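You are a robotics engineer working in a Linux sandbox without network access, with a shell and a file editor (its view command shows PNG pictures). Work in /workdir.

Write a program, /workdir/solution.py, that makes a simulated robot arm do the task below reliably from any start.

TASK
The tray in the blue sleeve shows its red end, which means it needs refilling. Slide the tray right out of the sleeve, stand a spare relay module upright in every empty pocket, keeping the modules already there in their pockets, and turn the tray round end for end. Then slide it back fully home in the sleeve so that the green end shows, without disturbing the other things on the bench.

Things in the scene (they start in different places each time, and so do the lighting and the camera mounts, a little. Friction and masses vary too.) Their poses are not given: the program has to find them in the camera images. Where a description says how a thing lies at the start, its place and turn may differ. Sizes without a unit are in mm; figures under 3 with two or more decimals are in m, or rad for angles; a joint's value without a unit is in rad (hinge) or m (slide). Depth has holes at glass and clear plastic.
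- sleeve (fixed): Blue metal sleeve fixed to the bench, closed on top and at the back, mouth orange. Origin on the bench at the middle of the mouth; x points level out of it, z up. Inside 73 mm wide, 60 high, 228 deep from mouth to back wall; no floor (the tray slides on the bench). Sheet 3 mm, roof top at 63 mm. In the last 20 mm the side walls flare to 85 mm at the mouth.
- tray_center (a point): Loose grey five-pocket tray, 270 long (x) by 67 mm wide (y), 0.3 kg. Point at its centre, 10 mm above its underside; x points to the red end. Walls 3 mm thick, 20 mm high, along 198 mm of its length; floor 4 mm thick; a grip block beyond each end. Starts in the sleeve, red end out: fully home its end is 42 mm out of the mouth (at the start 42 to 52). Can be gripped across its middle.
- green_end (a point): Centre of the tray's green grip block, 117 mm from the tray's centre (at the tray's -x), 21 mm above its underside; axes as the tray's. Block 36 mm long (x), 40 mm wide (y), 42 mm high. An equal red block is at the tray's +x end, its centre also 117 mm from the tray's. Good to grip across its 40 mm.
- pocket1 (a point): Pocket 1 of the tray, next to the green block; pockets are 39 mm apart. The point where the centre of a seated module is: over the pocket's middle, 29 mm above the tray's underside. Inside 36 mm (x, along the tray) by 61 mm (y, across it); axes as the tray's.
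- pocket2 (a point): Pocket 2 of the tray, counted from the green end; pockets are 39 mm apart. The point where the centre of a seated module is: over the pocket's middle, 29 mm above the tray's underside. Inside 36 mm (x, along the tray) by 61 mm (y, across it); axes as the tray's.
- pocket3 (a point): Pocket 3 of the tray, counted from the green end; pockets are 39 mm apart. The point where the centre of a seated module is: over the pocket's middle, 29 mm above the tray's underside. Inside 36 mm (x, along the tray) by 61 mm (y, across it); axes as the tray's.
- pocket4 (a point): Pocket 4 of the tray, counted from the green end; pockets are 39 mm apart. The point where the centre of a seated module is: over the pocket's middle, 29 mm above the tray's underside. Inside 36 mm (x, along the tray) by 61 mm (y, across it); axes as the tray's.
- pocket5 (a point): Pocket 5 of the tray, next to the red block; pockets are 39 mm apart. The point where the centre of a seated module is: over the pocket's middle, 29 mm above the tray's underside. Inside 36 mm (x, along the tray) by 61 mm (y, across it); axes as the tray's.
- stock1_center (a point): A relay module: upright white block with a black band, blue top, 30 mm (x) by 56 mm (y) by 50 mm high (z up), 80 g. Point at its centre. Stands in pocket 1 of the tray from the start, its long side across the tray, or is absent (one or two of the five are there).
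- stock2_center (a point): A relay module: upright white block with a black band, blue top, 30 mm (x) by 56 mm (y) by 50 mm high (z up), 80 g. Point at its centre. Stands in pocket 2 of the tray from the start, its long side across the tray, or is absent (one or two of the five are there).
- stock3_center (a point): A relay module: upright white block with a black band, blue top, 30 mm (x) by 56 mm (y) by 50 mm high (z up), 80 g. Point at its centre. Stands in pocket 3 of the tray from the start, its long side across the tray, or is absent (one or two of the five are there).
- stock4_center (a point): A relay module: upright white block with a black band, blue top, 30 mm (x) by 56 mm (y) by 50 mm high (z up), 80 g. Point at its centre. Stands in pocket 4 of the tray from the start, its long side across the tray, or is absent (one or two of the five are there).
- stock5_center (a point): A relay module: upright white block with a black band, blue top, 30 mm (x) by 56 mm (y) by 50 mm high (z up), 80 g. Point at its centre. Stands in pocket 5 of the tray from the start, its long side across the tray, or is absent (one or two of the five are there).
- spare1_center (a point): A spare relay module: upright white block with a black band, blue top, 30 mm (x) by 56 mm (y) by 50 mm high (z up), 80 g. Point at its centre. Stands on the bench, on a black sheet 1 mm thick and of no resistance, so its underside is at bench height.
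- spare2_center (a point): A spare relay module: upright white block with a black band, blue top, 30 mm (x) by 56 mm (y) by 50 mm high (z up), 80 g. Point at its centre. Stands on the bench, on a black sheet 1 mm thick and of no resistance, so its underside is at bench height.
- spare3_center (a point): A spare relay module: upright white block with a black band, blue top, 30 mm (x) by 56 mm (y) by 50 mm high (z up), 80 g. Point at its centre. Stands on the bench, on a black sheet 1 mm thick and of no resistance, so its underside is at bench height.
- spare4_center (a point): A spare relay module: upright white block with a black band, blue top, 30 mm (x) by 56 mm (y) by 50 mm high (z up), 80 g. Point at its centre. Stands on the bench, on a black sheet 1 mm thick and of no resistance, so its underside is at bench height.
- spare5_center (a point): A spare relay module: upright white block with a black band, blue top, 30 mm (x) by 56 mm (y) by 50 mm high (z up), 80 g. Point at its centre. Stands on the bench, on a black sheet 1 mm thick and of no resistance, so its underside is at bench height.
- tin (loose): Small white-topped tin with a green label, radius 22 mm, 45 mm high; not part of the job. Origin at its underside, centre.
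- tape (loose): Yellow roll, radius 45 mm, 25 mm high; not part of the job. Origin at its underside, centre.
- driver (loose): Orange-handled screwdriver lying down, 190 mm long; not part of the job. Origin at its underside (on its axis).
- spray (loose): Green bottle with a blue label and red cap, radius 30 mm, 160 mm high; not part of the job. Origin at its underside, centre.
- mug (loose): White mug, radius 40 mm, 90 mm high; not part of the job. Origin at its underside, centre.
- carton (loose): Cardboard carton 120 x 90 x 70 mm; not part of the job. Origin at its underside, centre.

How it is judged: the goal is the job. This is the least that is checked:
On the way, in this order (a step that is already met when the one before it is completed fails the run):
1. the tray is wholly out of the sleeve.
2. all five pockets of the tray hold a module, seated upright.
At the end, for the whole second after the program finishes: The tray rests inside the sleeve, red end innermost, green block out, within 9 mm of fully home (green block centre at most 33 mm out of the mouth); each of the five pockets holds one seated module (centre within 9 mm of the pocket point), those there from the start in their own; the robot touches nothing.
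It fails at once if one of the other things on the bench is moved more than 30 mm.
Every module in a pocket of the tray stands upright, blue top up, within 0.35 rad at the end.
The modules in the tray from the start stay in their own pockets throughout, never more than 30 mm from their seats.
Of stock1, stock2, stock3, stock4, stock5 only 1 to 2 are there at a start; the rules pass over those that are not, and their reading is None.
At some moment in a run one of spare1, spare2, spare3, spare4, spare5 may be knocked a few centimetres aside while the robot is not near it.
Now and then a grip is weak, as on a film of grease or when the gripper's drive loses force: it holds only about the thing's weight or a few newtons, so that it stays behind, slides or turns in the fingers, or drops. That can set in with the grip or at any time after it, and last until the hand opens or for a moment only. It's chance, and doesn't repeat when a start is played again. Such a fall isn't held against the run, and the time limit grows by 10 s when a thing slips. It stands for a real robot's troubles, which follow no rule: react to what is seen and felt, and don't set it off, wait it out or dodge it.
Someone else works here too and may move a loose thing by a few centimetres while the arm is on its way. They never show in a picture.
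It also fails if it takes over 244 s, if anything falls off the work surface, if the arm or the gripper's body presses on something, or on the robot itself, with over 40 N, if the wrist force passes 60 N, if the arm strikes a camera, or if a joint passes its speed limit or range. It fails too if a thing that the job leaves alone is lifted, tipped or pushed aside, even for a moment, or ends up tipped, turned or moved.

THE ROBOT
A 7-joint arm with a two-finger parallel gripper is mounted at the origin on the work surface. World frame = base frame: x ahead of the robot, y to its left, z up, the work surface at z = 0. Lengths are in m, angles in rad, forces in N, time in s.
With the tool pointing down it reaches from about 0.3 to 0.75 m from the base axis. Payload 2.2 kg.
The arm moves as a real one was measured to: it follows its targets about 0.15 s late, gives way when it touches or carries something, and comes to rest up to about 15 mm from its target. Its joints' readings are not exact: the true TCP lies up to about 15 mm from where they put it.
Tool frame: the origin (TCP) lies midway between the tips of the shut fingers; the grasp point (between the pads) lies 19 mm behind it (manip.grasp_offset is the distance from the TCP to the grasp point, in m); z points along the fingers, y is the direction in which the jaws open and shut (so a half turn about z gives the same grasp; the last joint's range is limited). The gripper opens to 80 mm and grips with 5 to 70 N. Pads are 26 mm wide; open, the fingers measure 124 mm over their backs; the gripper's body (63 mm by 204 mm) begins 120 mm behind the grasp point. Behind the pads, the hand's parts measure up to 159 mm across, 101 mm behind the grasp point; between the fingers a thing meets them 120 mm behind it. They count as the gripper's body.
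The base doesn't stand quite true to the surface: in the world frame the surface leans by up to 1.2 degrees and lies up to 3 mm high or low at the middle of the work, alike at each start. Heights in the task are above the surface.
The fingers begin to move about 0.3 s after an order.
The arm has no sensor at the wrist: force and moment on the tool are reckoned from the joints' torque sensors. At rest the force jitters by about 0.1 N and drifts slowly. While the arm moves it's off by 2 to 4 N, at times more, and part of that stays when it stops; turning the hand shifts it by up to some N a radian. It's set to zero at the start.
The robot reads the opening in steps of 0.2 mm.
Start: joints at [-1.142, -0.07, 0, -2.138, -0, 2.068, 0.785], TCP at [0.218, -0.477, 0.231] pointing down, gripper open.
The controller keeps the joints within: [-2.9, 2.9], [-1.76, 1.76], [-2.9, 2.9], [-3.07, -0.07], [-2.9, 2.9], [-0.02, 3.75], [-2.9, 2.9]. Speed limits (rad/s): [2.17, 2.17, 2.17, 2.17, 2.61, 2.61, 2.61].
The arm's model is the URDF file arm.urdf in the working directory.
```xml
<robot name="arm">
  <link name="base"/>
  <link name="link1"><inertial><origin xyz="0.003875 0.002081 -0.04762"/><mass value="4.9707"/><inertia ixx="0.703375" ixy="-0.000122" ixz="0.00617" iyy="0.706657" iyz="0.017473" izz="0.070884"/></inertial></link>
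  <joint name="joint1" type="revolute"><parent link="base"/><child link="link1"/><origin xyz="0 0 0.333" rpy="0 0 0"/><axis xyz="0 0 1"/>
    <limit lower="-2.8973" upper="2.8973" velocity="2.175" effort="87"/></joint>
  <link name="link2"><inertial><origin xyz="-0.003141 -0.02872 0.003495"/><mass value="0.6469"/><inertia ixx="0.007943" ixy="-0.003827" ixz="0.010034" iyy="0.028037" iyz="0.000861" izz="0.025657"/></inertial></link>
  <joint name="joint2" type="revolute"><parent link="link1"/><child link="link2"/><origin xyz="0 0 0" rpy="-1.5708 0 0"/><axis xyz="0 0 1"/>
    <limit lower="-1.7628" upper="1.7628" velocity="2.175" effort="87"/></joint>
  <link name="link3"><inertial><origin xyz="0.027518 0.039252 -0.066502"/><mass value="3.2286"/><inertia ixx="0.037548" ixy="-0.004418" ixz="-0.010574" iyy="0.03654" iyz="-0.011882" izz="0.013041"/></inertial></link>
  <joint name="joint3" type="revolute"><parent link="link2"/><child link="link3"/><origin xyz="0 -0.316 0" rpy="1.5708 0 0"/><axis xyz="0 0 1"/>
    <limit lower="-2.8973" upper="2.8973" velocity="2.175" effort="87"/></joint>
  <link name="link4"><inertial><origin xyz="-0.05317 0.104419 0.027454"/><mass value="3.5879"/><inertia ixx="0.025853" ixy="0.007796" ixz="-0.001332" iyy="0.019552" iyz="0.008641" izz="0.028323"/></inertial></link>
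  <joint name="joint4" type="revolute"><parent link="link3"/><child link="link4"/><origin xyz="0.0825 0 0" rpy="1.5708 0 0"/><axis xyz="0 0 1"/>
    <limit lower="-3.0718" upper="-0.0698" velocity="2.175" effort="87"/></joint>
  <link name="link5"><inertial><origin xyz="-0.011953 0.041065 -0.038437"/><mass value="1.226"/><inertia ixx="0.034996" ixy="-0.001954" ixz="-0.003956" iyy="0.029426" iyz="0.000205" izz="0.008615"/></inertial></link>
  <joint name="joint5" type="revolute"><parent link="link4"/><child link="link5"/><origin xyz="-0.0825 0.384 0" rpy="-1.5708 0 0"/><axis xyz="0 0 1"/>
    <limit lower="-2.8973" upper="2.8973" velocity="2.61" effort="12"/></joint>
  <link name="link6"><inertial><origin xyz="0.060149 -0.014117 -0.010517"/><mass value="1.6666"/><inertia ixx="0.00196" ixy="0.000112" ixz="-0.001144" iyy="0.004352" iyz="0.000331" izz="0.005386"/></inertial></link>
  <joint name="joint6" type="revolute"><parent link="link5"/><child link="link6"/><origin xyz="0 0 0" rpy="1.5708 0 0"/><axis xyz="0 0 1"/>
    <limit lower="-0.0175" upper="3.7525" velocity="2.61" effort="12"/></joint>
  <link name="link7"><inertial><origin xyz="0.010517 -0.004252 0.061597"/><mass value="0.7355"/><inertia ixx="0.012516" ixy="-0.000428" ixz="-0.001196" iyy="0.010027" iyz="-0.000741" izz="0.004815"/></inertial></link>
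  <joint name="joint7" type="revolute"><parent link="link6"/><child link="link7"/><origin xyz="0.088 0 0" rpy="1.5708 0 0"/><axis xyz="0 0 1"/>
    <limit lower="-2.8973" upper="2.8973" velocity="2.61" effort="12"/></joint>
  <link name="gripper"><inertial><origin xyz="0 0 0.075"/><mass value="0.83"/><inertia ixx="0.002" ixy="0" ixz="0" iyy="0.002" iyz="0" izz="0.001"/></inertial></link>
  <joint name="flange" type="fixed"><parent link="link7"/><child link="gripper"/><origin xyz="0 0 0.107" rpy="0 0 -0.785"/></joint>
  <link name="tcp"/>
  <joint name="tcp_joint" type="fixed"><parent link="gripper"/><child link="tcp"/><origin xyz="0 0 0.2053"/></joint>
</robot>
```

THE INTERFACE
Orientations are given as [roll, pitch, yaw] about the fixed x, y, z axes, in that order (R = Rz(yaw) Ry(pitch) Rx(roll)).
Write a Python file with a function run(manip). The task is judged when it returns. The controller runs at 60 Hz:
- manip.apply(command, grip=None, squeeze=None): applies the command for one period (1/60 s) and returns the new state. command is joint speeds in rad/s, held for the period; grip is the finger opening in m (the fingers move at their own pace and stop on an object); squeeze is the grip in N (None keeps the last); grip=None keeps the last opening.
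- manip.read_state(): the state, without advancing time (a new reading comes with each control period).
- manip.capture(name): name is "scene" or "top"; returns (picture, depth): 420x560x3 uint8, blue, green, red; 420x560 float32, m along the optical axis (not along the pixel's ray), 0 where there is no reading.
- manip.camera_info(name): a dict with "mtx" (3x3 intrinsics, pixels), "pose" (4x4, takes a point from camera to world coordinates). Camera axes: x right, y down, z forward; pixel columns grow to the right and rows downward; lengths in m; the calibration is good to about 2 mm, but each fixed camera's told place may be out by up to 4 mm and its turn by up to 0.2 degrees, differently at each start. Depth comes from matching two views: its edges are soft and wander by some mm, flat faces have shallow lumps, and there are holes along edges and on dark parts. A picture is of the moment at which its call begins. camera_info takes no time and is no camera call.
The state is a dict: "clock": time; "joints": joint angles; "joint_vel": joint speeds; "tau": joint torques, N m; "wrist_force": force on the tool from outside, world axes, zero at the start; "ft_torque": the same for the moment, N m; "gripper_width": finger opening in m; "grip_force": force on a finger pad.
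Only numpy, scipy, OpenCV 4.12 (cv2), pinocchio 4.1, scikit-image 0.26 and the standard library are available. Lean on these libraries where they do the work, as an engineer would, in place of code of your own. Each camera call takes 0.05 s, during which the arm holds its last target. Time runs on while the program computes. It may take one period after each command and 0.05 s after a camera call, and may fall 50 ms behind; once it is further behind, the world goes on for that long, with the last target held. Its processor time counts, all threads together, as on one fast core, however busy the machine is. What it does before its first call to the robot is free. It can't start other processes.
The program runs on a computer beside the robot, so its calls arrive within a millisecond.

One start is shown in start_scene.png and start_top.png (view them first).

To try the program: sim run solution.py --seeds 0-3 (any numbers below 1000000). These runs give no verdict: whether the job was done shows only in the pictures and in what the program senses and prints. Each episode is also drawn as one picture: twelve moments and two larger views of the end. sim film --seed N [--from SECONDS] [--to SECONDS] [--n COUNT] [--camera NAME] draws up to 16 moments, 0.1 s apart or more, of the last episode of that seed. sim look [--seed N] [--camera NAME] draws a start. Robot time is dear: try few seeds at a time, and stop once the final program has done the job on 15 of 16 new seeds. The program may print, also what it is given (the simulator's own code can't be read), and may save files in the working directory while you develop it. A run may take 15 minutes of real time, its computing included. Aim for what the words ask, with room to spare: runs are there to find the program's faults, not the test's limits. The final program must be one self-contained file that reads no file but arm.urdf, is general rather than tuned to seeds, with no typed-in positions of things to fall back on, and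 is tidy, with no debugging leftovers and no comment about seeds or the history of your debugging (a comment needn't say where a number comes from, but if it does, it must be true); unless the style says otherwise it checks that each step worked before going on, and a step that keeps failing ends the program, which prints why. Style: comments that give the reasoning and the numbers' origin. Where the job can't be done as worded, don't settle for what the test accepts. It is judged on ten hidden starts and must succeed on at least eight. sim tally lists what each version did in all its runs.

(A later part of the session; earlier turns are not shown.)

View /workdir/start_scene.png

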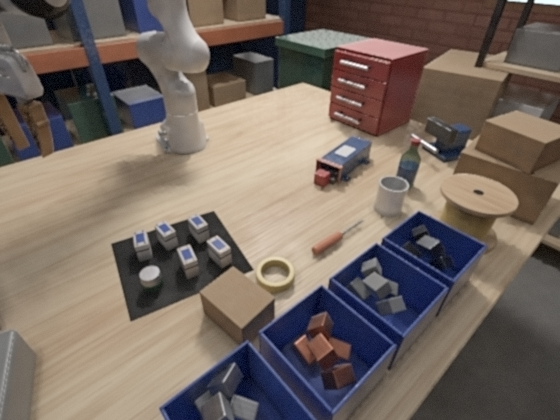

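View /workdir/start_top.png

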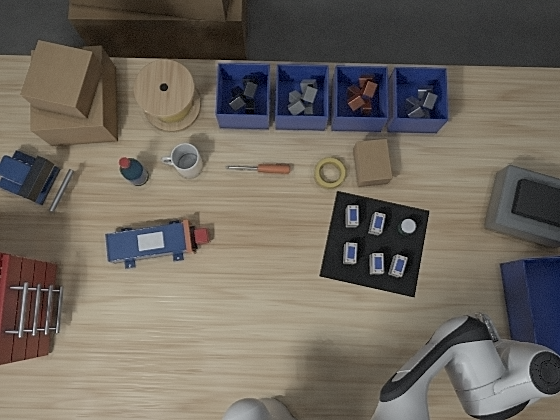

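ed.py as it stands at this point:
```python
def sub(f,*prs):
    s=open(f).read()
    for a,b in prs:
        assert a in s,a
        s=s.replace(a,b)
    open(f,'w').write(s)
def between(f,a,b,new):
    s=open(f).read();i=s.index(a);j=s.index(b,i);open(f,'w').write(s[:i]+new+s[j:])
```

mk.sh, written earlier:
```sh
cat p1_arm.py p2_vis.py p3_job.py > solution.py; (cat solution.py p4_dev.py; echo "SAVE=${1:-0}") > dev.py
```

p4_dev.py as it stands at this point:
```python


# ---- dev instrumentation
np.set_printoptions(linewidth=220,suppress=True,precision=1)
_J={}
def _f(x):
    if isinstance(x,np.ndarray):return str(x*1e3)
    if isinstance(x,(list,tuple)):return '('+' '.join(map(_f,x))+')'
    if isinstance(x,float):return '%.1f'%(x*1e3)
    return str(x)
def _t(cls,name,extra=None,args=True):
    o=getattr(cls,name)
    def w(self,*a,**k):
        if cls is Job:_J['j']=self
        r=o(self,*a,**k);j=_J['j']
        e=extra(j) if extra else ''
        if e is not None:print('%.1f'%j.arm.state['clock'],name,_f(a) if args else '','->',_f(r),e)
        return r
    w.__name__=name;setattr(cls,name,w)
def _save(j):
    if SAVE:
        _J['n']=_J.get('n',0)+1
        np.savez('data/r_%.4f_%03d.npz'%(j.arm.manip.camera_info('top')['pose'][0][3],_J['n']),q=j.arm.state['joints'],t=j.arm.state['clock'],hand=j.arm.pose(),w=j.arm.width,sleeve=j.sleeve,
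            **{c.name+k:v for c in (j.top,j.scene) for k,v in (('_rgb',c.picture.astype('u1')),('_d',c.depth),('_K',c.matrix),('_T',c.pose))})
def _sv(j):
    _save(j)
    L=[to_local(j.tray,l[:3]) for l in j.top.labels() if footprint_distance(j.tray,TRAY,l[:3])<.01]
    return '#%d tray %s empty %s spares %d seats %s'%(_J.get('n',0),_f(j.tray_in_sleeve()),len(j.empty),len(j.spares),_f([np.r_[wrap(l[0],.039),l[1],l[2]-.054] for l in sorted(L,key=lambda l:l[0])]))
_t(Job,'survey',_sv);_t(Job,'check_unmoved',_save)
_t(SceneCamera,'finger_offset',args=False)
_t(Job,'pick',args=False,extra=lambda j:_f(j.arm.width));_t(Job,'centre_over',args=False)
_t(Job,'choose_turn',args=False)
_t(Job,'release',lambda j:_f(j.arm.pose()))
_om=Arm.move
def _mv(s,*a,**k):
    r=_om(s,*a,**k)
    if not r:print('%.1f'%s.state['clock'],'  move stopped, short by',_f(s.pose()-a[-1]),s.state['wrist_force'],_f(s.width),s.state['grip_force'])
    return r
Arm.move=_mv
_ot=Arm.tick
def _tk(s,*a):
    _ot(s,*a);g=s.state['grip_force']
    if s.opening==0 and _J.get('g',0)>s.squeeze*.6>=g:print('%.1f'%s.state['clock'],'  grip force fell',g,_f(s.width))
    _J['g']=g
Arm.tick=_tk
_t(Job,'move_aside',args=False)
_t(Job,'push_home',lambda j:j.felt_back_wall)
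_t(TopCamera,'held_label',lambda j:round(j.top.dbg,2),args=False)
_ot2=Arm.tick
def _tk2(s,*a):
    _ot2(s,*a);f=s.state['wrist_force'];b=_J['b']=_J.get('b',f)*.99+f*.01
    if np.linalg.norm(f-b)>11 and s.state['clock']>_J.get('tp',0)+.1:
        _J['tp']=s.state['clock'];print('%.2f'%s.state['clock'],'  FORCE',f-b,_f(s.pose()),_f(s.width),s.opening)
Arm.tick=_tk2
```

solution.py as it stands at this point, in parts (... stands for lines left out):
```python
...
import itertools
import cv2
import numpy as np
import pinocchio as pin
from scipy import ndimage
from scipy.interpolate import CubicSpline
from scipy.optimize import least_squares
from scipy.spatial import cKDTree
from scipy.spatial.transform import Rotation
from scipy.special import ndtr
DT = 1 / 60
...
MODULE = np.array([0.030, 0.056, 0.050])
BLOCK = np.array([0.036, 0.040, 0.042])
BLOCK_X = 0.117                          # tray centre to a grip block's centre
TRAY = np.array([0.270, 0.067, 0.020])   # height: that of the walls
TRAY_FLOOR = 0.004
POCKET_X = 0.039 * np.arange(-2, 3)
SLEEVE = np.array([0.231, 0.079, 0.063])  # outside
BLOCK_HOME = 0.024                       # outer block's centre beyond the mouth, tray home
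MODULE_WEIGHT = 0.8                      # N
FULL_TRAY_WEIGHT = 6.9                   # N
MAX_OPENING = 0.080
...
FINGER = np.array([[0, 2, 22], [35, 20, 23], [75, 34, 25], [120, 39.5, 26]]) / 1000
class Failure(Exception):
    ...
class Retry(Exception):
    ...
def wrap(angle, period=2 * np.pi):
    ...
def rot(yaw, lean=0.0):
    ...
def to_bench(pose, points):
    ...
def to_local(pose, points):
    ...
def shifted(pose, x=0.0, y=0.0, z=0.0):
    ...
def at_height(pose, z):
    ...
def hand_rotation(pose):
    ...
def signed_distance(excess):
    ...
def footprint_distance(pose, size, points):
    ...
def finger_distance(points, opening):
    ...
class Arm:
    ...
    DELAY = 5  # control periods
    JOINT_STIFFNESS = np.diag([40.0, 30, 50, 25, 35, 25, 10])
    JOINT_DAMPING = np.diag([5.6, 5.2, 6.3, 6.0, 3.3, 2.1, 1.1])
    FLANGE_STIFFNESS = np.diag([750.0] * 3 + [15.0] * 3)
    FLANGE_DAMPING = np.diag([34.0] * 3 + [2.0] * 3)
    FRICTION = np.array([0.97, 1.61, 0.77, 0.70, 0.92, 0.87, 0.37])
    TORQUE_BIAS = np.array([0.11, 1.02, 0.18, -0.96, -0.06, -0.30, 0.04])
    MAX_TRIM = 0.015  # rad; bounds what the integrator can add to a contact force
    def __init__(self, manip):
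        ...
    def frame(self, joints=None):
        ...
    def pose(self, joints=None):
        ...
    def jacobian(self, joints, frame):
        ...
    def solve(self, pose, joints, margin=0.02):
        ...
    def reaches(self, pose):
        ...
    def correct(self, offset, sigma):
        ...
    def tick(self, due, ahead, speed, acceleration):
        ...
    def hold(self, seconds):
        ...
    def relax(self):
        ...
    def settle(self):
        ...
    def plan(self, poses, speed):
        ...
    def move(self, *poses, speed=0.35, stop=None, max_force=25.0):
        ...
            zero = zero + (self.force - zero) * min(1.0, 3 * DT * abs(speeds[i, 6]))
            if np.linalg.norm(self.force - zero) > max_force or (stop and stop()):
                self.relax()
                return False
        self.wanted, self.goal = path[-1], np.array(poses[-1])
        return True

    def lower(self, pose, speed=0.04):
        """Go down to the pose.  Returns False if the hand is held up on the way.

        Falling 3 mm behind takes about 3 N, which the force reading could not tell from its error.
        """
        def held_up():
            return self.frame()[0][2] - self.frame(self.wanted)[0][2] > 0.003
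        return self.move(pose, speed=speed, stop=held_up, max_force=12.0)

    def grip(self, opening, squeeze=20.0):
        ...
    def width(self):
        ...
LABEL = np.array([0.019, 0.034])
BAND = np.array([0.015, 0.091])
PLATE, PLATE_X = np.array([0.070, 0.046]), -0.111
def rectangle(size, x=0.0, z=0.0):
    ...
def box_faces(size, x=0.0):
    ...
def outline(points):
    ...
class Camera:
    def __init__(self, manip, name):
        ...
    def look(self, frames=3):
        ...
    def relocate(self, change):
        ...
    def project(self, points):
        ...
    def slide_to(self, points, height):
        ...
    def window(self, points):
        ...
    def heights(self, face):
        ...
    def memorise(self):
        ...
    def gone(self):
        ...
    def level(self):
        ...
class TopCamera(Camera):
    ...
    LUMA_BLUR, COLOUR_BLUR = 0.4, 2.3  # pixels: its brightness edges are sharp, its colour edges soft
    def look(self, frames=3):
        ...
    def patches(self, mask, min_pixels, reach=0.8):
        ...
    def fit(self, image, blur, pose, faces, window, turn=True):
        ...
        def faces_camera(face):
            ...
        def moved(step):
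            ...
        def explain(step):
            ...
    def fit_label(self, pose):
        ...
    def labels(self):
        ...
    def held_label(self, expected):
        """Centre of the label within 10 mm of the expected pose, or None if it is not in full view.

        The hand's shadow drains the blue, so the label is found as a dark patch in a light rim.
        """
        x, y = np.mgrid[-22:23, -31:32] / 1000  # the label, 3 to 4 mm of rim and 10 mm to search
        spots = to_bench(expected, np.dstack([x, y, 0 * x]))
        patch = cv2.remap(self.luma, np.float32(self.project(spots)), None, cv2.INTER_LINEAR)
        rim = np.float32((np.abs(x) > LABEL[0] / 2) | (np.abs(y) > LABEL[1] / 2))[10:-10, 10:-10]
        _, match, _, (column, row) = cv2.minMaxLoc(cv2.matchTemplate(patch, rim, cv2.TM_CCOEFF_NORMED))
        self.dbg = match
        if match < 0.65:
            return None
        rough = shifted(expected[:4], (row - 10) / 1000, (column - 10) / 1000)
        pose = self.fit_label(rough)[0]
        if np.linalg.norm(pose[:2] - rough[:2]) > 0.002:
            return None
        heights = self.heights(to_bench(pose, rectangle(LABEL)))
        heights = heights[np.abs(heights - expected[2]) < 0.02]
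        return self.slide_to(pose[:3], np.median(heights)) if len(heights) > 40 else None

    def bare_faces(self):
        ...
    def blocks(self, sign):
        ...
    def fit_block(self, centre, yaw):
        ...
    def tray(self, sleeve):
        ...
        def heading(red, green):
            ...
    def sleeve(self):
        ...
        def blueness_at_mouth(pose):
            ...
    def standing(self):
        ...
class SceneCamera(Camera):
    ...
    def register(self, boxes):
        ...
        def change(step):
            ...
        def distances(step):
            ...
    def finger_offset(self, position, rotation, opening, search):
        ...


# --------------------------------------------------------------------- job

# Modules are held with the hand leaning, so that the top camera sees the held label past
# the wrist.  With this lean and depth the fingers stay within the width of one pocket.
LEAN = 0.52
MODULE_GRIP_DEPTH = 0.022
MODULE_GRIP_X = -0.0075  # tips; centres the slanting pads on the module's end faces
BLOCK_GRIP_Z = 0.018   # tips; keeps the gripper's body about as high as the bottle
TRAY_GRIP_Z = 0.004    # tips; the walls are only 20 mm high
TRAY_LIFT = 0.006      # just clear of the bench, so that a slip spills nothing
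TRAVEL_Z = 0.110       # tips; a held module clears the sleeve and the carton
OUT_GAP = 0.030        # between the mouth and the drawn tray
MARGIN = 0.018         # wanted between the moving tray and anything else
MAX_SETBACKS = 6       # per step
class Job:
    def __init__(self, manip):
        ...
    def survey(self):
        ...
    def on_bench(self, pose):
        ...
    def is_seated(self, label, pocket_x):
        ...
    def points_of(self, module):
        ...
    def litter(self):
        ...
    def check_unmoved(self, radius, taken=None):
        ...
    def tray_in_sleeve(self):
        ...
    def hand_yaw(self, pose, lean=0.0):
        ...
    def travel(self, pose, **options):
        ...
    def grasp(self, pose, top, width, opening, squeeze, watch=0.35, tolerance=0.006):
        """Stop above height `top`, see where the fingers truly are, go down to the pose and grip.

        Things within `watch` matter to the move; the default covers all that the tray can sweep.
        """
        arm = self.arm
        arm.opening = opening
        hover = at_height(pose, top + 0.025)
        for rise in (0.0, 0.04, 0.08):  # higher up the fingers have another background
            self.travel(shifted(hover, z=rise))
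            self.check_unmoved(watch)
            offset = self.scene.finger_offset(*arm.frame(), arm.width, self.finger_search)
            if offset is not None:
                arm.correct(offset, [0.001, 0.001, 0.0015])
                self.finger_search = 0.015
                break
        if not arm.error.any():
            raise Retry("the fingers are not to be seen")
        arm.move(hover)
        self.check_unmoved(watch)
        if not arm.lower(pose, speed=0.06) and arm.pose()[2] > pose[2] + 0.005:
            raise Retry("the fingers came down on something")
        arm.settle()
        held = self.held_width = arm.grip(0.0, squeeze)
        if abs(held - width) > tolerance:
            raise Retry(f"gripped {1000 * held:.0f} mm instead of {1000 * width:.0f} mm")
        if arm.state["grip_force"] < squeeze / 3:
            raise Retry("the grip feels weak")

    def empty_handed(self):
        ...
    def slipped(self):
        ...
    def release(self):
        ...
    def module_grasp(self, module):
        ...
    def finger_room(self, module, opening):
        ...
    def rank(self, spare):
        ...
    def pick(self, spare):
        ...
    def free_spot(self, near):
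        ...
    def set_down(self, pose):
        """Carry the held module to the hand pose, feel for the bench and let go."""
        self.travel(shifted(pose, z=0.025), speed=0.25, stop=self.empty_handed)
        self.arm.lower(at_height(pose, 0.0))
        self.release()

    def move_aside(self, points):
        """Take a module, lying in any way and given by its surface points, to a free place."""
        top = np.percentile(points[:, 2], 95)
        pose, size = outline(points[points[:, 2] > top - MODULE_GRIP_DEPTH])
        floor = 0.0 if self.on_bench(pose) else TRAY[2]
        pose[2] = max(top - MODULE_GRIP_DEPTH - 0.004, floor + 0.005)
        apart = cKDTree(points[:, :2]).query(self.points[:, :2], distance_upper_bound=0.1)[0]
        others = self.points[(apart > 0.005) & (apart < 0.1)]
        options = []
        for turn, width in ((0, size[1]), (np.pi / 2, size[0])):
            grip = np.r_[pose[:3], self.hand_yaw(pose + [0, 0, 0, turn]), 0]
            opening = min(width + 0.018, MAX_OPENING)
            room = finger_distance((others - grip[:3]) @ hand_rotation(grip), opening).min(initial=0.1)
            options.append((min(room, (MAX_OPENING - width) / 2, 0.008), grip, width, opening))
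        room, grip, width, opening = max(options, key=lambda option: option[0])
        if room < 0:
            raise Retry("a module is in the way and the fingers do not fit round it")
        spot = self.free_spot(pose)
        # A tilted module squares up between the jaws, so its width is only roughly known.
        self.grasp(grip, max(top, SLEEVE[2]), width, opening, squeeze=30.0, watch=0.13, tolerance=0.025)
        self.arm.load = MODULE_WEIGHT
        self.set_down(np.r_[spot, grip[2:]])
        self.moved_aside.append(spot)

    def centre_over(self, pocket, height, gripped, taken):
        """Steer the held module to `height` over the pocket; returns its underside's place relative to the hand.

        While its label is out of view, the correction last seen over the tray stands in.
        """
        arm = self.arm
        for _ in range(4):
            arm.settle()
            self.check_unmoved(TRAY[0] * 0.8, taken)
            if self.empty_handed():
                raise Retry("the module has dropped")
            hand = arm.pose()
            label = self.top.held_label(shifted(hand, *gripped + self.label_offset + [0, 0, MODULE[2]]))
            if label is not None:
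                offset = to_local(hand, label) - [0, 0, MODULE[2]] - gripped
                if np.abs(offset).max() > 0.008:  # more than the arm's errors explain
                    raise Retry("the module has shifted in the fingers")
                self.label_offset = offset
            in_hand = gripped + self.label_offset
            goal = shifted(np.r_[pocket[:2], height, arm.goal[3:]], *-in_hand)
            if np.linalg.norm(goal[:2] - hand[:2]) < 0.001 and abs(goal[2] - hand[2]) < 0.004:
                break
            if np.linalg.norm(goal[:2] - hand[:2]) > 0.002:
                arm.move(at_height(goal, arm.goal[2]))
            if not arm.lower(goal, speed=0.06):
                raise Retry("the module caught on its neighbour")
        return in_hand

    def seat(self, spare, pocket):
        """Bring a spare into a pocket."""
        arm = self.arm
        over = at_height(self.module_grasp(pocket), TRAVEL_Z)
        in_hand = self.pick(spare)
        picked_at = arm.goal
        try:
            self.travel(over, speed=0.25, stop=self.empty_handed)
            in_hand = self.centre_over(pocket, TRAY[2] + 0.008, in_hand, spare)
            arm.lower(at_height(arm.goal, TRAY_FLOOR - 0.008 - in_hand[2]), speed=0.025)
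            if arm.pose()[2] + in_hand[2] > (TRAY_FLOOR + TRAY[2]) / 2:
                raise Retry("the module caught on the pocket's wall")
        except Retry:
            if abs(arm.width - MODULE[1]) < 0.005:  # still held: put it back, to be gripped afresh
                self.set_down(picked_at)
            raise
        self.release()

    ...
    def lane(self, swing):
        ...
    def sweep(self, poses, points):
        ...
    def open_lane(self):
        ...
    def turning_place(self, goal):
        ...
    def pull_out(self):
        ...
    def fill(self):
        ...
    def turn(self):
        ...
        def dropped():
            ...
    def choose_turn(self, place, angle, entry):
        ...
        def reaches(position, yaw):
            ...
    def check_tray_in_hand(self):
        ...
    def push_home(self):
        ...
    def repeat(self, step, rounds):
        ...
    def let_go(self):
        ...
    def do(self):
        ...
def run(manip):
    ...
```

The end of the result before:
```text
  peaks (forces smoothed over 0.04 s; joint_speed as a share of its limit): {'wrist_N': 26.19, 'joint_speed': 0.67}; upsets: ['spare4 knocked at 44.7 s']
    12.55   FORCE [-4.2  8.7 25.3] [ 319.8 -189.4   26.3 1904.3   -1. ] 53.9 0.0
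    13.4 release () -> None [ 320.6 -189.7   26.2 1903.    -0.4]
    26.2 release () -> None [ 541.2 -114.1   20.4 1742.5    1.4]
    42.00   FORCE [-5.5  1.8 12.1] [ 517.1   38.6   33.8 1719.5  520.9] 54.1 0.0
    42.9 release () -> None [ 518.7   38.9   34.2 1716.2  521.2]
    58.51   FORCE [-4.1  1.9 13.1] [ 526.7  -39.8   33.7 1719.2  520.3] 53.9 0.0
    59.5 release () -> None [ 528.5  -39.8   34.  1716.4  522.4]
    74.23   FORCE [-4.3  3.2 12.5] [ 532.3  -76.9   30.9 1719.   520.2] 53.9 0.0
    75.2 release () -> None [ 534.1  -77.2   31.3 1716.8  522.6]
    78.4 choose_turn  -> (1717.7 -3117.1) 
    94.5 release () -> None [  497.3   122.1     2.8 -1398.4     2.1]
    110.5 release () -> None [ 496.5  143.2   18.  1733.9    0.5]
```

```bash
cd /workdir; python3 - <<'E'
from ed import *
sub('p3_job.py',("MODULE_GRIP_DEPTH = 0.022","MODULE_GRIP_DEPTH = 0.020"),("top - MODULE_GRIP_DEPTH - 0.004","top - MODULE_GRIP_DEPTH - 0.006"),
('''            arm.lower(at_height(arm.goal, TRAY_FLOOR - 0.008 - in_hand[2]), speed=0.025)''','''            # Only a little past the floor: fingers that slide on down must not get in behind the walls.
            arm.lower(at_height(arm.goal, TRAY_FLOOR - 0.003 - in_hand[2]), speed=0.02)'''),
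("self.arm.lower(at_height(pose, 0.0))","self.arm.lower(at_height(pose, 0.01), speed=0.02)"),
("arm.lower(pose, speed=0.06)","arm.lower(pose)"),("arm.lower(goal, speed=0.06)","arm.lower(goal)"))
sub('p1_arm.py',("def lower(self, pose, speed=0.04)","def lower(self, pose, speed=0.05)"))
sub('p2_vis.py',("        self.dbg = match\n",""))
sub('p4_dev.py',("lambda j:round(j.top.dbg,2),",""))
E
sh mk.sh 0; sed -n '/^# -* job/,$p' solution.py; awk 'length>120' solution.py
```

```bash
cd /workdir; rm -f data/r_*; sh mk.sh 1; sim run dev.py --seeds 100-107 > log2.txt; grep -v "finger_off.*\[\|release\|pick \|centre_over\|held_label.*\[\|survey\|move stopped\|drawn\|push_home ()\|choose" log2.txt; grep "empty 0" log2.txt;  grep -B2 Done log2.txt | grep survey
```

```text
# --------------------------------------------------------------------- job

# Modules are held with the hand leaning, so that the top camera sees the held label past
# the wrist.  With this lean and depth the fingers stay within the width of one pocket.
LEAN = 0.52
MODULE_GRIP_DEPTH = 0.020
MODULE_GRIP_X = -0.0075  # tips; centres the slanting pads on the module's end faces
BLOCK_GRIP_Z = 0.018   # tips; keeps the gripper's body about as high as the bottle
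TRAY_GRIP_Z = 0.004    # tips; the walls are only 20 mm high
TRAY_LIFT = 0.006      # just clear of the bench, so that a slip spills nothing
TRAVEL_Z = 0.110       # tips; a held module clears the sleeve and the carton
OUT_GAP = 0.030        # between the mouth and the drawn tray
MARGIN = 0.018         # wanted between the moving tray and anything else
MAX_SETBACKS = 6       # per step


class Job:
    def __init__(self, manip):
        self.top, self.scene = TopCamera(manip, "top"), SceneCamera(manip, "scene")
        self.arm = Arm(manip)
        self.top.look(5)
        self.scene.look(5)
        self.arm.level = self.top.level()
        self.scene.level()
        self.park = self.arm.goal = self.arm.pose()
        self.sleeve = self.top.sleeve()
        self.filled_once = set()   # pockets in which a seated module has been seen
        self.module_count = 0
        self.survey()
        self.scene.register([(spare, MODULE) for spare in self.spares]
                            + [(shifted(self.sleeve, -SLEEVE[0] / 2), SLEEVE),
                               (shifted(self.tray, BLOCK_X), BLOCK)])
        self.finger_search = 0.03  # the readings' and the cameras' errors together
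        self.surveyed = True       # nothing has been touched since the last survey
        self.held_width = 0.0
        self.label_offset = np.zeros(3)
        self.moved_aside = []
        self.felt_back_wall = False

    # Looking

    def survey(self):
        """Take the arm out of the picture and find everything."""
        arm = self.arm
        if np.linalg.norm(arm.goal[:3] - self.park[:3]) > 0.05:
            rest = np.r_[self.park[:3], np.clip(arm.goal[3], self.park[3] - 1.8, self.park[3] + 3.2), 0]
            if not arm.move(at_height(arm.goal, max(arm.goal[2], TRAVEL_Z + 0.02)), rest):
                raise Retry("the arm met something on its way out")
        for camera in (self.top, self.scene):
            camera.look()
            camera.memorise()
        self.tray = self.top.tray(self.sleeve)
        self.points = self.top.standing()
        self.obstacles = self.points[footprint_distance(self.tray, TRAY, self.points) > 0.011]
        labels = self.top.labels()
        self.spares = [np.r_[self.top.slide_to(label[:3], MODULE[2])[:2], 0, label[3]] for label in labels
                       if self.on_bench(label) and abs(label[2] - MODULE[2]) < 0.006]
        self.empty = [x for x in POCKET_X if not any(self.is_seated(label, x) for label in labels)]
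        self.filled_once |= set(POCKET_X) - set(self.empty)
        # Shape alone could take another thing for a module, so it is trusted only while one is missing.
        counted = len(self.spares) + len(self.filled_once)
        self.module_count = max(self.module_count, counted)
        toppled = self.top.bare_faces() if counted < self.module_count else []
        self.loose = self.spares + [face for face in toppled
                                    if self.on_bench(face) and to_local(self.sleeve, face[:3])[0] > 0]

    def on_bench(self, pose):
        return footprint_distance(self.tray, TRAY, pose[:3]) > 0.01

    def is_seated(self, label, pocket_x):
        """The pocket leaves 3 mm of play; a module with one edge on a wall stands some 13 mm proud there."""
        top = shifted(self.tray, pocket_x, z=TRAY_FLOOR + MODULE[2])
        return (np.abs(to_local(top, label[:3])).max() < 0.006
                and abs(wrap(label[3] - top[3], np.pi)) < 0.2
                and np.percentile(self.top.heights(to_bench(top, rectangle(MODULE))), 90) < top[2] + 0.007)

    def points_of(self, module):
        """Surface points of a loose module, whichever face it rests on."""
        size = MODULE if abs(module[2] - MODULE[0]) > 0.01 else [MODULE[1]] * 2
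        return self.points[footprint_distance(module, size, self.points) < 0.004]

    def litter(self):
        """Surface points of a module lying on the tray or askew in it, or None."""
        local = to_local(self.tray, self.points)
        extra = (local[:, 2] > TRAY[2] + 0.008) & (footprint_distance(self.tray, TRAY, self.points) < 0.025)
        known = [(shifted(self.tray, x, z=TRAY_FLOOR), MODULE) for x in self.filled_once]
        known += [(shifted(self.tray, x), BLOCK) for x in (-BLOCK_X, BLOCK_X)]
        known += [(spare, MODULE) for spare in self.spares]
        known += [(shifted(self.sleeve, -SLEEVE[0] / 2), np.r_[SLEEVE[0], BAND[1], SLEEVE[2]])]
        for pose, size in known:
            extra &= (footprint_distance(pose, size, self.points) > 0.008) | (local[:, 2] > pose[2] + size[2] + 0.008)
        points = self.points[extra]
        # Specks of smeared edge have few neighbours.
        points = points[cKDTree(points).query_ball_point(points, 0.009, return_length=True) >= 9]
        return points if np.sum(footprint_distance(self.tray, TRAY, points) < 0) > 30 else None

    def check_unmoved(self, radius, taken=None):
        """Look, and start afresh if anything near the hand, but `taken`, has moved since the survey."""
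        for camera in (self.scene, self.top):
            camera.look(2)
            gone = camera.gone()
            gone = gone[np.linalg.norm(gone[:, :2] - self.arm.goal[:2], axis=1) < radius]
            if taken is not None:
                gone = gone[np.linalg.norm(gone[:, :2] - taken[:2], axis=1) > 0.06]
            if len(gone) > 15:
                raise Retry("something has been moved")

    def tray_in_sleeve(self):
        """The tray's centre and heading in the sleeve's frame."""
        return np.r_[to_local(self.sleeve, self.tray[:3]), wrap(self.tray[3] - self.sleeve[3])]

    # Gripping

    def hand_yaw(self, pose, lean=0.0):
        """Of the equal grasps, the one heading most to the left.

        A leaning hand then tips away from the scene camera and takes the forearm's
        bulge out of the top camera's way, and the last joint is well inside its range.
        """
        nearest = np.pi / 2 + wrap(pose[3] - np.pi / 2, np.pi)
        for yaw in (nearest, nearest - np.pi):
            if self.arm.reaches(np.r_[pose[:3], yaw, lean]):
                return yaw
        raise Retry(f"no grasp within reach at {np.round(pose[:2], 2)}")

    def travel(self, pose, **options):
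        """Up, across and down to the pose."""
        arm = self.arm
        via = [at_height(p, TRAVEL_Z + 0.005) for p in (arm.goal, pose) if p[2] < TRAVEL_Z - 0.01]
        if not arm.move(*via, pose, **options):
            raise Retry("the hand met something or lost its load on the way")
        arm.settle()

    def grasp(self, pose, top, width, opening, squeeze, watch=0.35, tolerance=0.006):
        """Stop above height `top`, see where the fingers truly are, go down to the pose and grip.

        Things within `watch` matter to the move; the default covers all that the tray can sweep.
        """
        arm = self.arm
        arm.opening = opening
        hover = at_height(pose, top + 0.025)
        for rise in (0.0, 0.04, 0.08):  # higher up the fingers have another background
            self.travel(shifted(hover, z=rise))
            self.check_unmoved(watch)
            offset = self.scene.finger_offset(*arm.frame(), arm.width, self.finger_search)
            if offset is not None:
                arm.correct(offset, [0.001, 0.001, 0.0015])
                self.finger_search = 0.015
                break
        if not arm.error.any():
            raise Retry("the fingers are not to be seen")
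        arm.move(hover)
        self.check_unmoved(watch)
        if not arm.lower(pose) and arm.pose()[2] > pose[2] + 0.005:
            raise Retry("the fingers came down on something")
        arm.settle()
        held = self.held_width = arm.grip(0.0, squeeze)
        if abs(held - width) > tolerance:
            raise Retry(f"gripped {1000 * held:.0f} mm instead of {1000 * width:.0f} mm")
        if arm.state["grip_force"] < squeeze / 3:
            raise Retry("the grip feels weak")

    def empty_handed(self):
        return self.arm.width < MODULE[0] - 0.01

    def slipped(self):
        return abs(self.arm.width - self.held_width) > 0.003

    def release(self):
        """Open just clear of the thing, so that the fingers' backs keep off its neighbours."""
        self.arm.load = 0.0
        self.arm.grip(min(self.arm.width + 0.014, MAX_OPENING))

    # Modules

    def module_grasp(self, module):
        """Hand pose for a module whose underside is at the given pose."""
        tips = shifted(module, z=MODULE[2] - MODULE_GRIP_DEPTH)
        return shifted(np.r_[tips[:3], self.hand_yaw(tips, LEAN), LEAN], MODULE_GRIP_X)

    def finger_room(self, module, opening):
        """Least distance from the open fingers round a module to anything else."""
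        try:
            pose = self.module_grasp(module)
        except Retry:
            return -0.1
        apart = footprint_distance(module, MODULE, self.points)
        others = self.points[(apart > 0.008) & (apart < 0.1)]
        return finger_distance((others - pose[:3]) @ hand_rotation(pose), opening).min(initial=0.1)

    def rank(self, spare):
        """Spares already handled go first, then those nearest to where the tray turns; cramped ones last."""
        handled = any(np.linalg.norm(spare[:2] - spot) < 0.03 for spot in self.moved_aside)
        return (np.linalg.norm(spare[:2] - self.lane(0)[1][:2]) - 0.2 * handled
                + 50 * max(0.009 - self.finger_room(spare, 0.066), 0))

    def pick(self, spare):
        """Grip a spare; returns where its underside is relative to the hand."""
        opening = np.clip(0.066 + self.finger_room(spare, 0.066) - 0.007, 0.064, 0.076)
        self.grasp(self.module_grasp(spare), MODULE[2], MODULE[1], opening, squeeze=30.0, watch=0.13)
        self.arm.load = MODULE_WEIGHT
        return to_local(self.arm.pose(), spare[:3])

    def free_spot(self, near):
        """The nearest place (x, y) for a module, away from other things and from where the tray turns."""
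        spots = np.mgrid[0.28:0.65:0.01, -0.45:0.45:0.01, 0:1].reshape(3, -1).T
        radius = np.linalg.norm(spots, axis=1)
        spots = spots[(radius > 0.37) & (radius < 0.68)
                      & (cKDTree(self.points[:, :2]).query(spots[:, :2])[0] > 0.075)
                      & (to_local(self.sleeve, spots)[:, 0] > 0)
                      & (np.linalg.norm(spots - self.lane(0)[1][:3], axis=1) > TRAY[0] / 2 + 0.055), :2]
        if not len(spots):
            raise Failure("there is no free place on the bench to stand a module")
        return spots[np.linalg.norm(spots - near[:2], axis=1).argmin()]

    def set_down(self, pose):
        """Carry the held module to the hand pose, feel for the bench and let go."""
        self.travel(shifted(pose, z=0.025), speed=0.25, stop=self.empty_handed)
        self.arm.lower(at_height(pose, 0.01), speed=0.02)
        self.release()

    def move_aside(self, points):
        """Take a module, lying in any way and given by its surface points, to a free place."""
        top = np.percentile(points[:, 2], 95)
        pose, size = outline(points[points[:, 2] > top - MODULE_GRIP_DEPTH])
        floor = 0.0 if self.on_bench(pose) else TRAY[2]
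        pose[2] = max(top - MODULE_GRIP_DEPTH - 0.006, floor + 0.005)
        apart = cKDTree(points[:, :2]).query(self.points[:, :2], distance_upper_bound=0.1)[0]
        others = self.points[(apart > 0.005) & (apart < 0.1)]
        options = []
        for turn, width in ((0, size[1]), (np.pi / 2, size[0])):
            grip = np.r_[pose[:3], self.hand_yaw(pose + [0, 0, 0, turn]), 0]
            opening = min(width + 0.018, MAX_OPENING)
            room = finger_distance((others - grip[:3]) @ hand_rotation(grip), opening).min(initial=0.1)
            options.append((min(room, (MAX_OPENING - width) / 2, 0.008), grip, width, opening))
        room, grip, width, opening = max(options, key=lambda option: option[0])
        if room < 0:
            raise Retry("a module is in the way and the fingers do not fit round it")
        spot = self.free_spot(pose)
        # A tilted module squares up between the jaws, so its width is only roughly known.
        self.grasp(grip, max(top, SLEEVE[2]), width, opening, squeeze=30.0, watch=0.13, tolerance=0.025)
        self.arm.load = MODULE_WEIGHT
        self.set_down(np.r_[spot, grip[2:]])
        self.moved_aside.append(spot)

    def centre_over(self, pocket, height, gripped, taken):
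        """Steer the held module to `height` over the pocket; returns its underside's place relative to the hand.

        While its label is out of view, the correction last seen over the tray stands in.
        """
        arm = self.arm
        for _ in range(4):
            arm.settle()
            self.check_unmoved(TRAY[0] * 0.8, taken)
            if self.empty_handed():
                raise Retry("the module has dropped")
            hand = arm.pose()
            label = self.top.held_label(shifted(hand, *gripped + self.label_offset + [0, 0, MODULE[2]]))
            if label is not None:
                offset = to_local(hand, label) - [0, 0, MODULE[2]] - gripped
                if np.abs(offset).max() > 0.008:  # more than the arm's errors explain
                    raise Retry("the module has shifted in the fingers")
                self.label_offset = offset
            in_hand = gripped + self.label_offset
            goal = shifted(np.r_[pocket[:2], height, arm.goal[3:]], *-in_hand)
            if np.linalg.norm(goal[:2] - hand[:2]) < 0.001 and abs(goal[2] - hand[2]) < 0.004:
                break
            if np.linalg.norm(goal[:2] - hand[:2]) > 0.002:
                arm.move(at_height(goal, arm.goal[2]))
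            if not arm.lower(goal):
                raise Retry("the module caught on its neighbour")
        return in_hand

    def seat(self, spare, pocket):
        """Bring a spare into a pocket."""
        arm = self.arm
        over = at_height(self.module_grasp(pocket), TRAVEL_Z)
        in_hand = self.pick(spare)
        picked_at = arm.goal
        try:
            self.travel(over, speed=0.25, stop=self.empty_handed)
            in_hand = self.centre_over(pocket, TRAY[2] + 0.008, in_hand, spare)
            # Only a little past the floor: fingers that slide on down must not get in behind the walls.
            arm.lower(at_height(arm.goal, TRAY_FLOOR - 0.003 - in_hand[2]), speed=0.02)
            if arm.pose()[2] + in_hand[2] > (TRAY_FLOOR + TRAY[2]) / 2:
                raise Retry("the module caught on the pocket's wall")
        except Retry:
            if abs(arm.width - MODULE[1]) < 0.005:  # still held: put it back, to be gripped afresh
                self.set_down(picked_at)
            raise
        self.release()

    # The tray's way

    def lane(self, swing):
        """Tray poses (x outwards) with its body just out of the mouth, and right out, swung about its inner block."""
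        inner_block = shifted(self.sleeve, OUT_GAP + BLOCK[0] / 2) + [0, 0, 0, swing]
        return [shifted(self.sleeve, TRAY[0] / 2 - BLOCK[0]), shifted(inner_block, BLOCK_X)]

    def sweep(self, poses, points):
        """Least distance from each point to the tray as it moves through the poses."""
        steps = [pose for a, b in zip(poses, poses[1:]) for pose in np.linspace(a, b, 6)]
        return np.min([footprint_distance(pose, TRAY, points) for pose in steps], axis=0)

    def open_lane(self):
        """The straightest clear way out of the sleeve, or None after moving a module out of it."""
        local = to_local(self.sleeve, self.obstacles)
        points = self.obstacles[(local[:, 0] > 0.015) & (local[:, 0] < 0.4) & (np.abs(local[:, 1]) < 0.22)]
        options = []
        for swing in sorted(np.linspace(-0.4, 0.4, 9), key=abs):
            lane = self.lane(swing)
            grip = shifted(lane[1], BLOCK_X, z=BLOCK_GRIP_Z)
            if self.arm.reaches(np.r_[grip[:3], wrap(grip[3] + np.pi), 0]):
                options.append((min(self.sweep(lane, points).min(initial=1), MARGIN), lane))
        if not options:
            raise Failure("the way out of the sleeve is beyond the arm's reach")
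        room, lane = max(options, key=lambda option: option[0])
        if room < MARGIN:
            blocking = points[self.sweep(lane, points) < MARGIN]
            for module in self.loose:
                if footprint_distance(module, MODULE, blocking).min() < 0.012:
                    self.move_aside(self.points_of(module))
                    return None
        if room < 0:
            raise Failure("something that must not be moved stands in the tray's way")
        return lane

    def turning_place(self, goal):
        """Where the tray can turn on the spot, with the least carrying to there and on to `goal`."""
        spots = np.mgrid[-0.2:0.2:0.01, -0.2:0.2:0.01, 0:1].reshape(3, -1).T + self.tray[:3]
        spots = spots[np.abs(np.linalg.norm(spots, axis=1) - 0.5) < 0.18]
        room = cKDTree(self.obstacles[:, :2]).query(spots[:, :2])[0] - np.hypot(*TRAY[:2]) / 2
        detour = np.linalg.norm(spots - self.tray[:3], axis=1) + np.linalg.norm(spots - goal[:3], axis=1)
        points = self.obstacles[np.linalg.norm(self.obstacles - self.tray[:3], axis=1) < 0.4]
        for i in np.argsort(detour - 30 * np.minimum(room, MARGIN))[:30]:
            legs = [self.tray, np.r_[spots[i], self.tray[3]]], [goal, np.r_[spots[i], goal[3]]]
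            if room[i] > 0.004 and all(self.sweep(leg, points).min() > 0.004 for leg in legs):
                return spots[i]
        raise Retry("there is no room to turn the tray")

    # The steps.  Each returns True when the last survey shows it done, and otherwise works on it.

    def pull_out(self):
        corners = to_local(self.sleeve, to_bench(self.tray, rectangle(TRAY)))
        if corners[:, 0].min() > OUT_GAP / 3:
            return True
        lane = self.open_lane()
        if lane is None:
            return False
        arm = self.arm
        grip_x = BLOCK_X + 0.003  # a little away from the mouth
        grip = shifted(self.tray, grip_x, z=BLOCK_GRIP_Z)
        yaw = self.hand_yaw(grip)
        self.grasp(np.r_[grip[:3], yaw, 0], SLEEVE[2], BLOCK[1], opening=0.064, squeeze=50.0)
        ahead = lane[1:] if to_local(lane[0], self.tray[:3])[0] > -0.01 else lane
        path = [np.r_[to_bench(pose, [grip_x, 0, BLOCK_GRIP_Z + 0.001]), yaw + wrap(pose[3] - yaw, np.pi), 0]
                for pose in ahead]
        if not arm.move(*path, speed=0.08, stop=self.slipped):
            raise Retry("the tray slipped or stuck")
        self.release()
        return False

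    def fill(self):
        if not self.pull_out():  # it may have been pushed back
            return False
        litter = self.litter()
        if litter is not None:
            self.move_aside(litter)
            return False
        if not self.empty:
            return True
        if not self.spares:
            raise Retry("no upright spare is left")
        spare = min(self.spares, key=self.rank)
        if self.finger_room(spare, 0.066) < 0.003:
            self.move_aside(self.points_of(spare))  # the fingers may fit the other way round
        else:
            self.seat(spare, shifted(self.tray, self.empty[0], z=TRAY_FLOOR))
        return False

    def turn(self):
        out, aside, _, heading = self.tray_in_sleeve()
        if abs(wrap(heading - np.pi)) < 0.1 and abs(aside) < 0.01 and out < TRAY[0] / 2 - BLOCK[0]:
            return True
        if abs(heading) < np.pi / 4 and not self.pull_out():
            return False
        for module in self.loose:
            # Beside the tray's middle the open fingers need room as well.
            points = self.points_of(module)
            if min(footprint_distance(self.tray, size, points).min() for size in (TRAY, [0.026, 0.135])) < 0.008:
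                self.move_aside(points)
                return False
        lane = self.open_lane()
        if lane is None:
            return False
        arm, tray = self.arm, self.tray
        # The fingers are still well short of the mouth when the body is in the narrow part.
        entry = [lane[1], lane[0], shifted(self.sleeve, 0.05)]
        angle = wrap(entry[0][3] + np.pi - tray[3])
        place = self.turning_place(entry[0]) if abs(angle) > 0.15 else tray[:3]
        yaw, part = self.choose_turn(place, angle, entry)
        self.grasp(np.r_[tray[:2], TRAY_GRIP_Z, yaw, 0], TRAY_FLOOR + MODULE[2], TRAY[1],
                   MAX_OPENING, squeeze=60.0)
        low = arm.pose()[2]
        arm.load = FULL_TRAY_WEIGHT
        arm.move(at_height(arm.goal, low + TRAY_LIFT))
        arm.settle()

        def dropped():
            # Relieved of the weight, the arm springs up.
            return self.slipped() or arm.frame()[0][2] > low + TRAY_LIFT + 0.004

        complete = abs(wrap(part - angle)) < 0.01
        stops = [np.r_[place[:2], yaw], np.r_[place[:2], yaw + part]]
        for x, y, heading in stops + [np.r_[entry[0][:2], yaw + part]] * int(complete):
            if not arm.move(np.r_[x, y, low + TRAY_LIFT, heading, 0], speed=0.08, stop=dropped):
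                raise Retry("the tray slipped or met something")
            self.check_tray_in_hand()
        arm.move(at_height(arm.goal, low))
        arm.load = 0.0
        arm.hold(0.3)
        if complete:
            path = [np.r_[pose[:2], low, yaw + part + wrap(pose[3] - entry[0][3]), 0] for pose in entry[1:]]
            if not arm.move(*path, speed=0.04, stop=self.slipped, max_force=18.0):
                raise Retry("the tray slipped or caught at the mouth")
        self.release()
        return False

    def choose_turn(self, place, angle, entry):
        """Hand yaw for gripping the tray's middle, and as much of the turn as the last joint allows."""
        def reaches(position, yaw):
            return self.arm.reaches(np.r_[position[:2], TRAY_GRIP_Z, yaw, 0])

        yaws = sorted(wrap(self.tray[3], np.pi) + np.pi * np.arange(-1, 2), key=lambda yaw: abs(yaw - np.pi / 2))
        ways = [angle] if abs(angle) < np.pi / 2 else [angle, angle - np.sign(angle) * 2 * np.pi]
        for part, yaw in itertools.product(ways, yaws):
            if (reaches(self.tray, yaw) and reaches(place, yaw) and reaches(place, yaw + part)
                    and all(reaches(pose, yaw + part + wrap(pose[3] - entry[0][3])) for pose in entry)):
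                return yaw, part
        for yaw in yaws:
            if reaches(self.tray, yaw) and reaches(place, yaw) and reaches(place, yaw + angle / 2):
                return yaw, angle / 2
        raise Retry("the tray's middle is out of reach")

    def check_tray_in_hand(self):
        """The tray could slide lengthwise unfelt; then the bench shows where a block should be."""
        self.scene.look(2)
        hand = at_height(self.arm.pose(), TRAY_LIFT)
        for x in (-BLOCK_X, BLOCK_X):
            heights = self.scene.heights(to_bench(hand, rectangle(BLOCK / 2, x, BLOCK[2] - 0.005)))
            if np.sum(heights < TRAY[2]) > 0.3 * len(heights):
                raise Retry("the tray has slid in the fingers")

    def push_home(self):
        arm = self.arm
        # Beside the mouth the block is seen up to 5 mm too far out, so touch has a say as well.
        if self.tray_in_sleeve()[0] + BLOCK_X - BLOCK_HOME < (0.0075 if self.felt_back_wall else 0.003):
            return True
        grip = shifted(self.tray, -BLOCK_X - 0.003, z=BLOCK_GRIP_Z)
        yaw = self.hand_yaw(grip)
        self.grasp(np.r_[grip[:3], yaw, 0], SLEEVE[2], BLOCK[1], opening=0.064, squeeze=50.0)
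        home = np.r_[to_bench(self.sleeve, [BLOCK_HOME + 0.003, 0, BLOCK_GRIP_Z]),
                     yaw + wrap(self.sleeve[3] - yaw, np.pi), 0]
        outward = np.r_[rot(self.sleeve[3])[:, 0], 0, 0]
        # Aiming a little past home presses the tray on the back wall with a few newtons.
        beyond = home - 0.007 * outward
        arm.move(beyond, speed=0.04, stop=self.slipped, max_force=20.0)
        arm.hold(0.2)
        self.felt_back_wall = not self.slipped() and (arm.pose() - beyond) @ outward > 0.002
        arm.relax()
        self.release()
        return False

    def repeat(self, step, rounds):
        """Work at a step that should take `rounds` rounds until a survey shows it done."""
        reason = "it did not take effect"
        for _ in range(rounds + MAX_SETBACKS):
            try:
                if not self.surveyed:
                    self.survey()
                self.surveyed = step()
                if self.surveyed:
                    return
            except Retry as setback:
                reason, self.surveyed = str(setback), False
                print(f"{self.arm.state['clock']:.0f} s, {step.__name__}: {reason}; looking again")
                self.let_go()
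        raise Failure(f"{step.__name__} keeps failing: {reason}")

    def let_go(self):
        if self.arm.opening == 0:
            self.arm.relax()
            self.release()

    def do(self):
        self.repeat(self.pull_out, 3)
        self.repeat(self.fill, 5)
        self.repeat(self.turn, 3)
        self.repeat(self.push_home, 2)


def run(manip):
    try:
        Job(manip).do()
        print("Done: the tray is full and home, green end out.")
    except (Failure, Retry) as reason:
        print(f"Stopped: {reason}")
```

```text
seed 100: ran (120.87 s, 0.97 s of it while the program computed)
  peaks (forces smoothed over 0.04 s; joint_speed as a share of its limit): {'wrist_N': 11.96, 'joint_speed': 0.67}; upsets: ['spare5 knocked at 7.1 s']
  printed:
    Done: the tray is full and home, green end out.
seed 101: ran (120.73 s, 0.57 s of it while the program computed)
  peaks (forces smoothed over 0.04 s; joint_speed as a share of its limit): {'wrist_N': 11.16, 'joint_speed': 0.67}; upsets: ['spare2 knocked at 26.4 s']
  printed:
    9.2   grip force fell 29.363491736585274 38.2
    44.27   FORCE [-3.   1.1 10.6] [ 426.4   29.7   33.3 1597.2  520.7] 54.1 0.0
    Done: the tray is full and home, green end out.
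seed 102: ran (127.62 s, 0.52 s of it while the program computed)
  peaks (forces smoothed over 0.04 s; joint_speed as a share of its limit): {'wrist_N': 12.96, 'joint_speed': 0.67}; upsets: ['spare3 knocked at 9.4 s']
  printed:
    45.60   FORCE [-5.3  2.  10.8] [ 347.1   81.3   31.9 1472.6  520.4] 54.2 0.0
    80.87   FORCE [-3.7 -0.2 11.1] [ 338.2    4.3   32.  1472.7  520.7] 54.1 0.0
    96.3   grip force fell 26.596963461488485 64.5
    101.80   FORCE [-1.2 -2.  12.9] [ 346.4   89.3    6.4 1479.2   -0.6] 62.4 0.0
    102.57   FORCE [ 0.9 -2.2 10.8] [ 346.4   89.3    6.1 1479.2   -0.5] 62.4 0.0
    102.67   FORCE [ 0.7 -4.8 11.1] [ 346.4   89.4    6.1 1479.     0.3] 62.4 0.0
    102.85   FORCE [ 1.2 -6.5  9.2] [ 347.    93.7    6.1 1480.9    2. ] 62.4 0.0
    Done: the tray is full and home, green end out.
seed 103: ran (103.55 s, 0.52 s of it while the program computed)
  peaks (forces smoothed over 0.04 s; joint_speed as a share of its limit): {'wrist_N': 9.84, 'joint_speed': 0.67}; upsets: ['spare4 knocked at 30.6 s']
  printed:
    8.9   grip force fell 24.07154517895833 38.5
    Done: the tray is full and home, green end out.
seed 104: ran (124.88 s, 0.57 s of it while the program computed)
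  peaks (forces smoothed over 0.04 s; joint_speed as a share of its limit): {'wrist_N': 12.23, 'joint_speed': 0.67}; upsets: ['spare1 knocked at 29.2 s']
  printed:
    21.8   grip force fell 17.639780938625336 54.8
    37.2   grip force fell 16.60451889038086 54.8
    37 s, fill: the grip feels weak; looking again
    84.19   FORCE [-4.9  2.7 11. ] [ 454.  -123.9   33.  1378.9  520.2] 54.1 0.0
    Done: the tray is full and home, green end out.
seed 105: ran (148.74 s, 0.53 s of it while the program computed)
  peaks (forces smoothed over 0.04 s; joint_speed as a share of its limit): {'wrist_N': 9.51, 'joint_speed': 0.67}; upsets: ['spare3 knocked at 25.3 s']
  printed:
    27.85   FORCE [-1.9  3.  11. ] [ 480.6  236.1   48.5 1564.2  520.6] 54.1 0.0
    33.50   FORCE [-4.6  5.7 16.6] [ 451.4 -228.3   29.1 1283.1  521. ] 54.1 0.0
    34 s, fill: the module caught on the pocket's wall; looking again
    Done: the tray is full and home, green end out.
seed 106: ran (163.5 s, 0.6 s of it while the program computed)
  peaks (forces smoothed over 0.04 s; joint_speed as a share of its limit): {'wrist_N': 11.04, 'joint_speed': 0.67}; upsets: ['spare2 knocked at 43.4 s']
  printed:
    31.91   FORCE [-5.6  5.9 15.4] [ 602.4 -233.6   29.6 1780.4  520. ] 54.2 0.0
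    33 s, fill: the module caught on the pocket's wall; looking again
    59.8   grip force fell 16.608700454235077 54.7
    60 s, fill: the grip feels weak; looking again
    106.61   FORCE [-3.8  0.9 14.1] [ 600.  -200.    26.8  501.8    0.5] 27.9 0.0
    107.6 move_aside  -> None 
    Done: the tray is full and home, green end out.
seed 107: ran (105.08 s, 0.68 s of it while the program computed)
  peaks (forces smoothed over 0.04 s; joint_speed as a share of its limit): {'wrist_N': 13.54, 'joint_speed': 0.67}; upsets: ['spare2 knocked at 44.5 s']
  printed:
    Done: the tray is full and home, green end out.
8 run
    66.5 survey () -> None #20 tray [166.6  -1.3   0.   -2.7] empty 0 spares 2 seats ([0.3 0.1 0.9] [ 1.4 -0.  -0.8] [0.7 0.7 1.2] [ 0.8 -0.2 -2.9] [ 1.4 -0.3 -0.3])
    82.2 survey () -> None #23 tray [  169.9     1.8     0.  -1572.3] empty 0 spares 2 seats ([ 0.6 -1.1 -1.2] [ 1.9 -1.3  1.4] [ 1.1 -0.8 -0.3] [ 1.5 -1.9 -1.2] [ 1.8 -1.9  0.2])
    82.8 survey () -> None #24 tray [162.8   1.7   0.  -20.8] empty 0 spares 1 seats ([ 0.9 -0.5 -2.1] [1.  1.3 2.2] [ 0.7  0.4 -1.3] [ 0.6  0.1 -0.9] [0.7 1.4 0.3])
    85.5 survey () -> None #24 tray [164.7  -0.8   0.   -6.8] empty 0 spares 1 seats ([ 0.1 -0.2 -2.3] [0.7 0.  0.9] [0.3 1.1 0.4] [ 0.5  0.4 -0.7] [ 0.2  1.5 -0.1])
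    66.1 survey () -> None #19 tray [163.3   3.3   0.  -20.5] empty 0 spares 2 seats ([3.3 0.6 0.6] [1.8 1.8 0.7] [-0.4  0.6 -0.1] [-0.5  0.5  0.9] [ 0.9  0.5 -0.7])
    88.1 survey () -> None #27 tray [165.2   1.5   0.  -24.4] empty 0 spares 1 seats ([2.3 3.4 0.4] [ 1.  -0.5 -1.5] [ 0.7 -0.3  1.4] [-0.3  0.3  3.1] [1.1 1.5 0.9])
    108.2 survey () -> None #32 tray [165.4   0.5   0.  -20.4] empty 0 spares 1 seats ([ 1.3 -1.7 -0.3] [-1.6 -0.5 -0.2] [ 2.  -1.2 -0.3] [ 0.9 -1.   2.4] [ 0.9 -1.1 -2.1])
    125.8 survey () -> None #37 tray [165.5   1.8   0.  -18.3] empty 0 spares 1 seats ([ 0.5 -0.8 -1.8] [ 0.6 -0.2  0.2] [0.5 0.6 0.6] [ 0.2 -0.1  1.5] [ 0.4 -1.1 -0.9])
    66.4 survey () -> None #20 tray [165.2   0.2   0.  -10.7] empty 0 spares 2 seats ([ 0.9  0.4 -0.6] [-1.7  0.2 -1.2] [-0.9  0.2  0.8] [ 1.3 -0.2  0.8] [1.  0.2 1.2])
    119.2 survey () -> None #29 tray [  -93.5    -1.7     0.  -3141.6] empty 5 spares 2 seats ()
    119.1 survey () -> None #30 tray [  -91.9    -0.7     0.  -3141.6] empty 5 spares 1 seats ()
    126.0 survey () -> None #30 tray [  -92.7     1.1     0.  -3141.6] empty 5 spares 1 seats ()
    102.0 survey () -> None #25 tray [  -91.8    -0.5     0.  -3141.6] empty 5 spares 2 seats ()
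    123.3 survey () -> None #33 tray [  -92.5    -2.3     0.  -3141.6] empty 5 spares 1 seats ()
    147.1 survey () -> None #38 tray [  -93.3    -1.1     0.  -3141.6] empty 5 spares 1 seats ()
    161.9 survey () -> None #43 tray [  -91.9    -0.7     0.  -3141.6] empty 5 spares 1 seats ()
    103.5 survey () -> None #26 tray [  -92.3    -2.4     0.  -3141.6] empty 5 spares 2 seats ()
```

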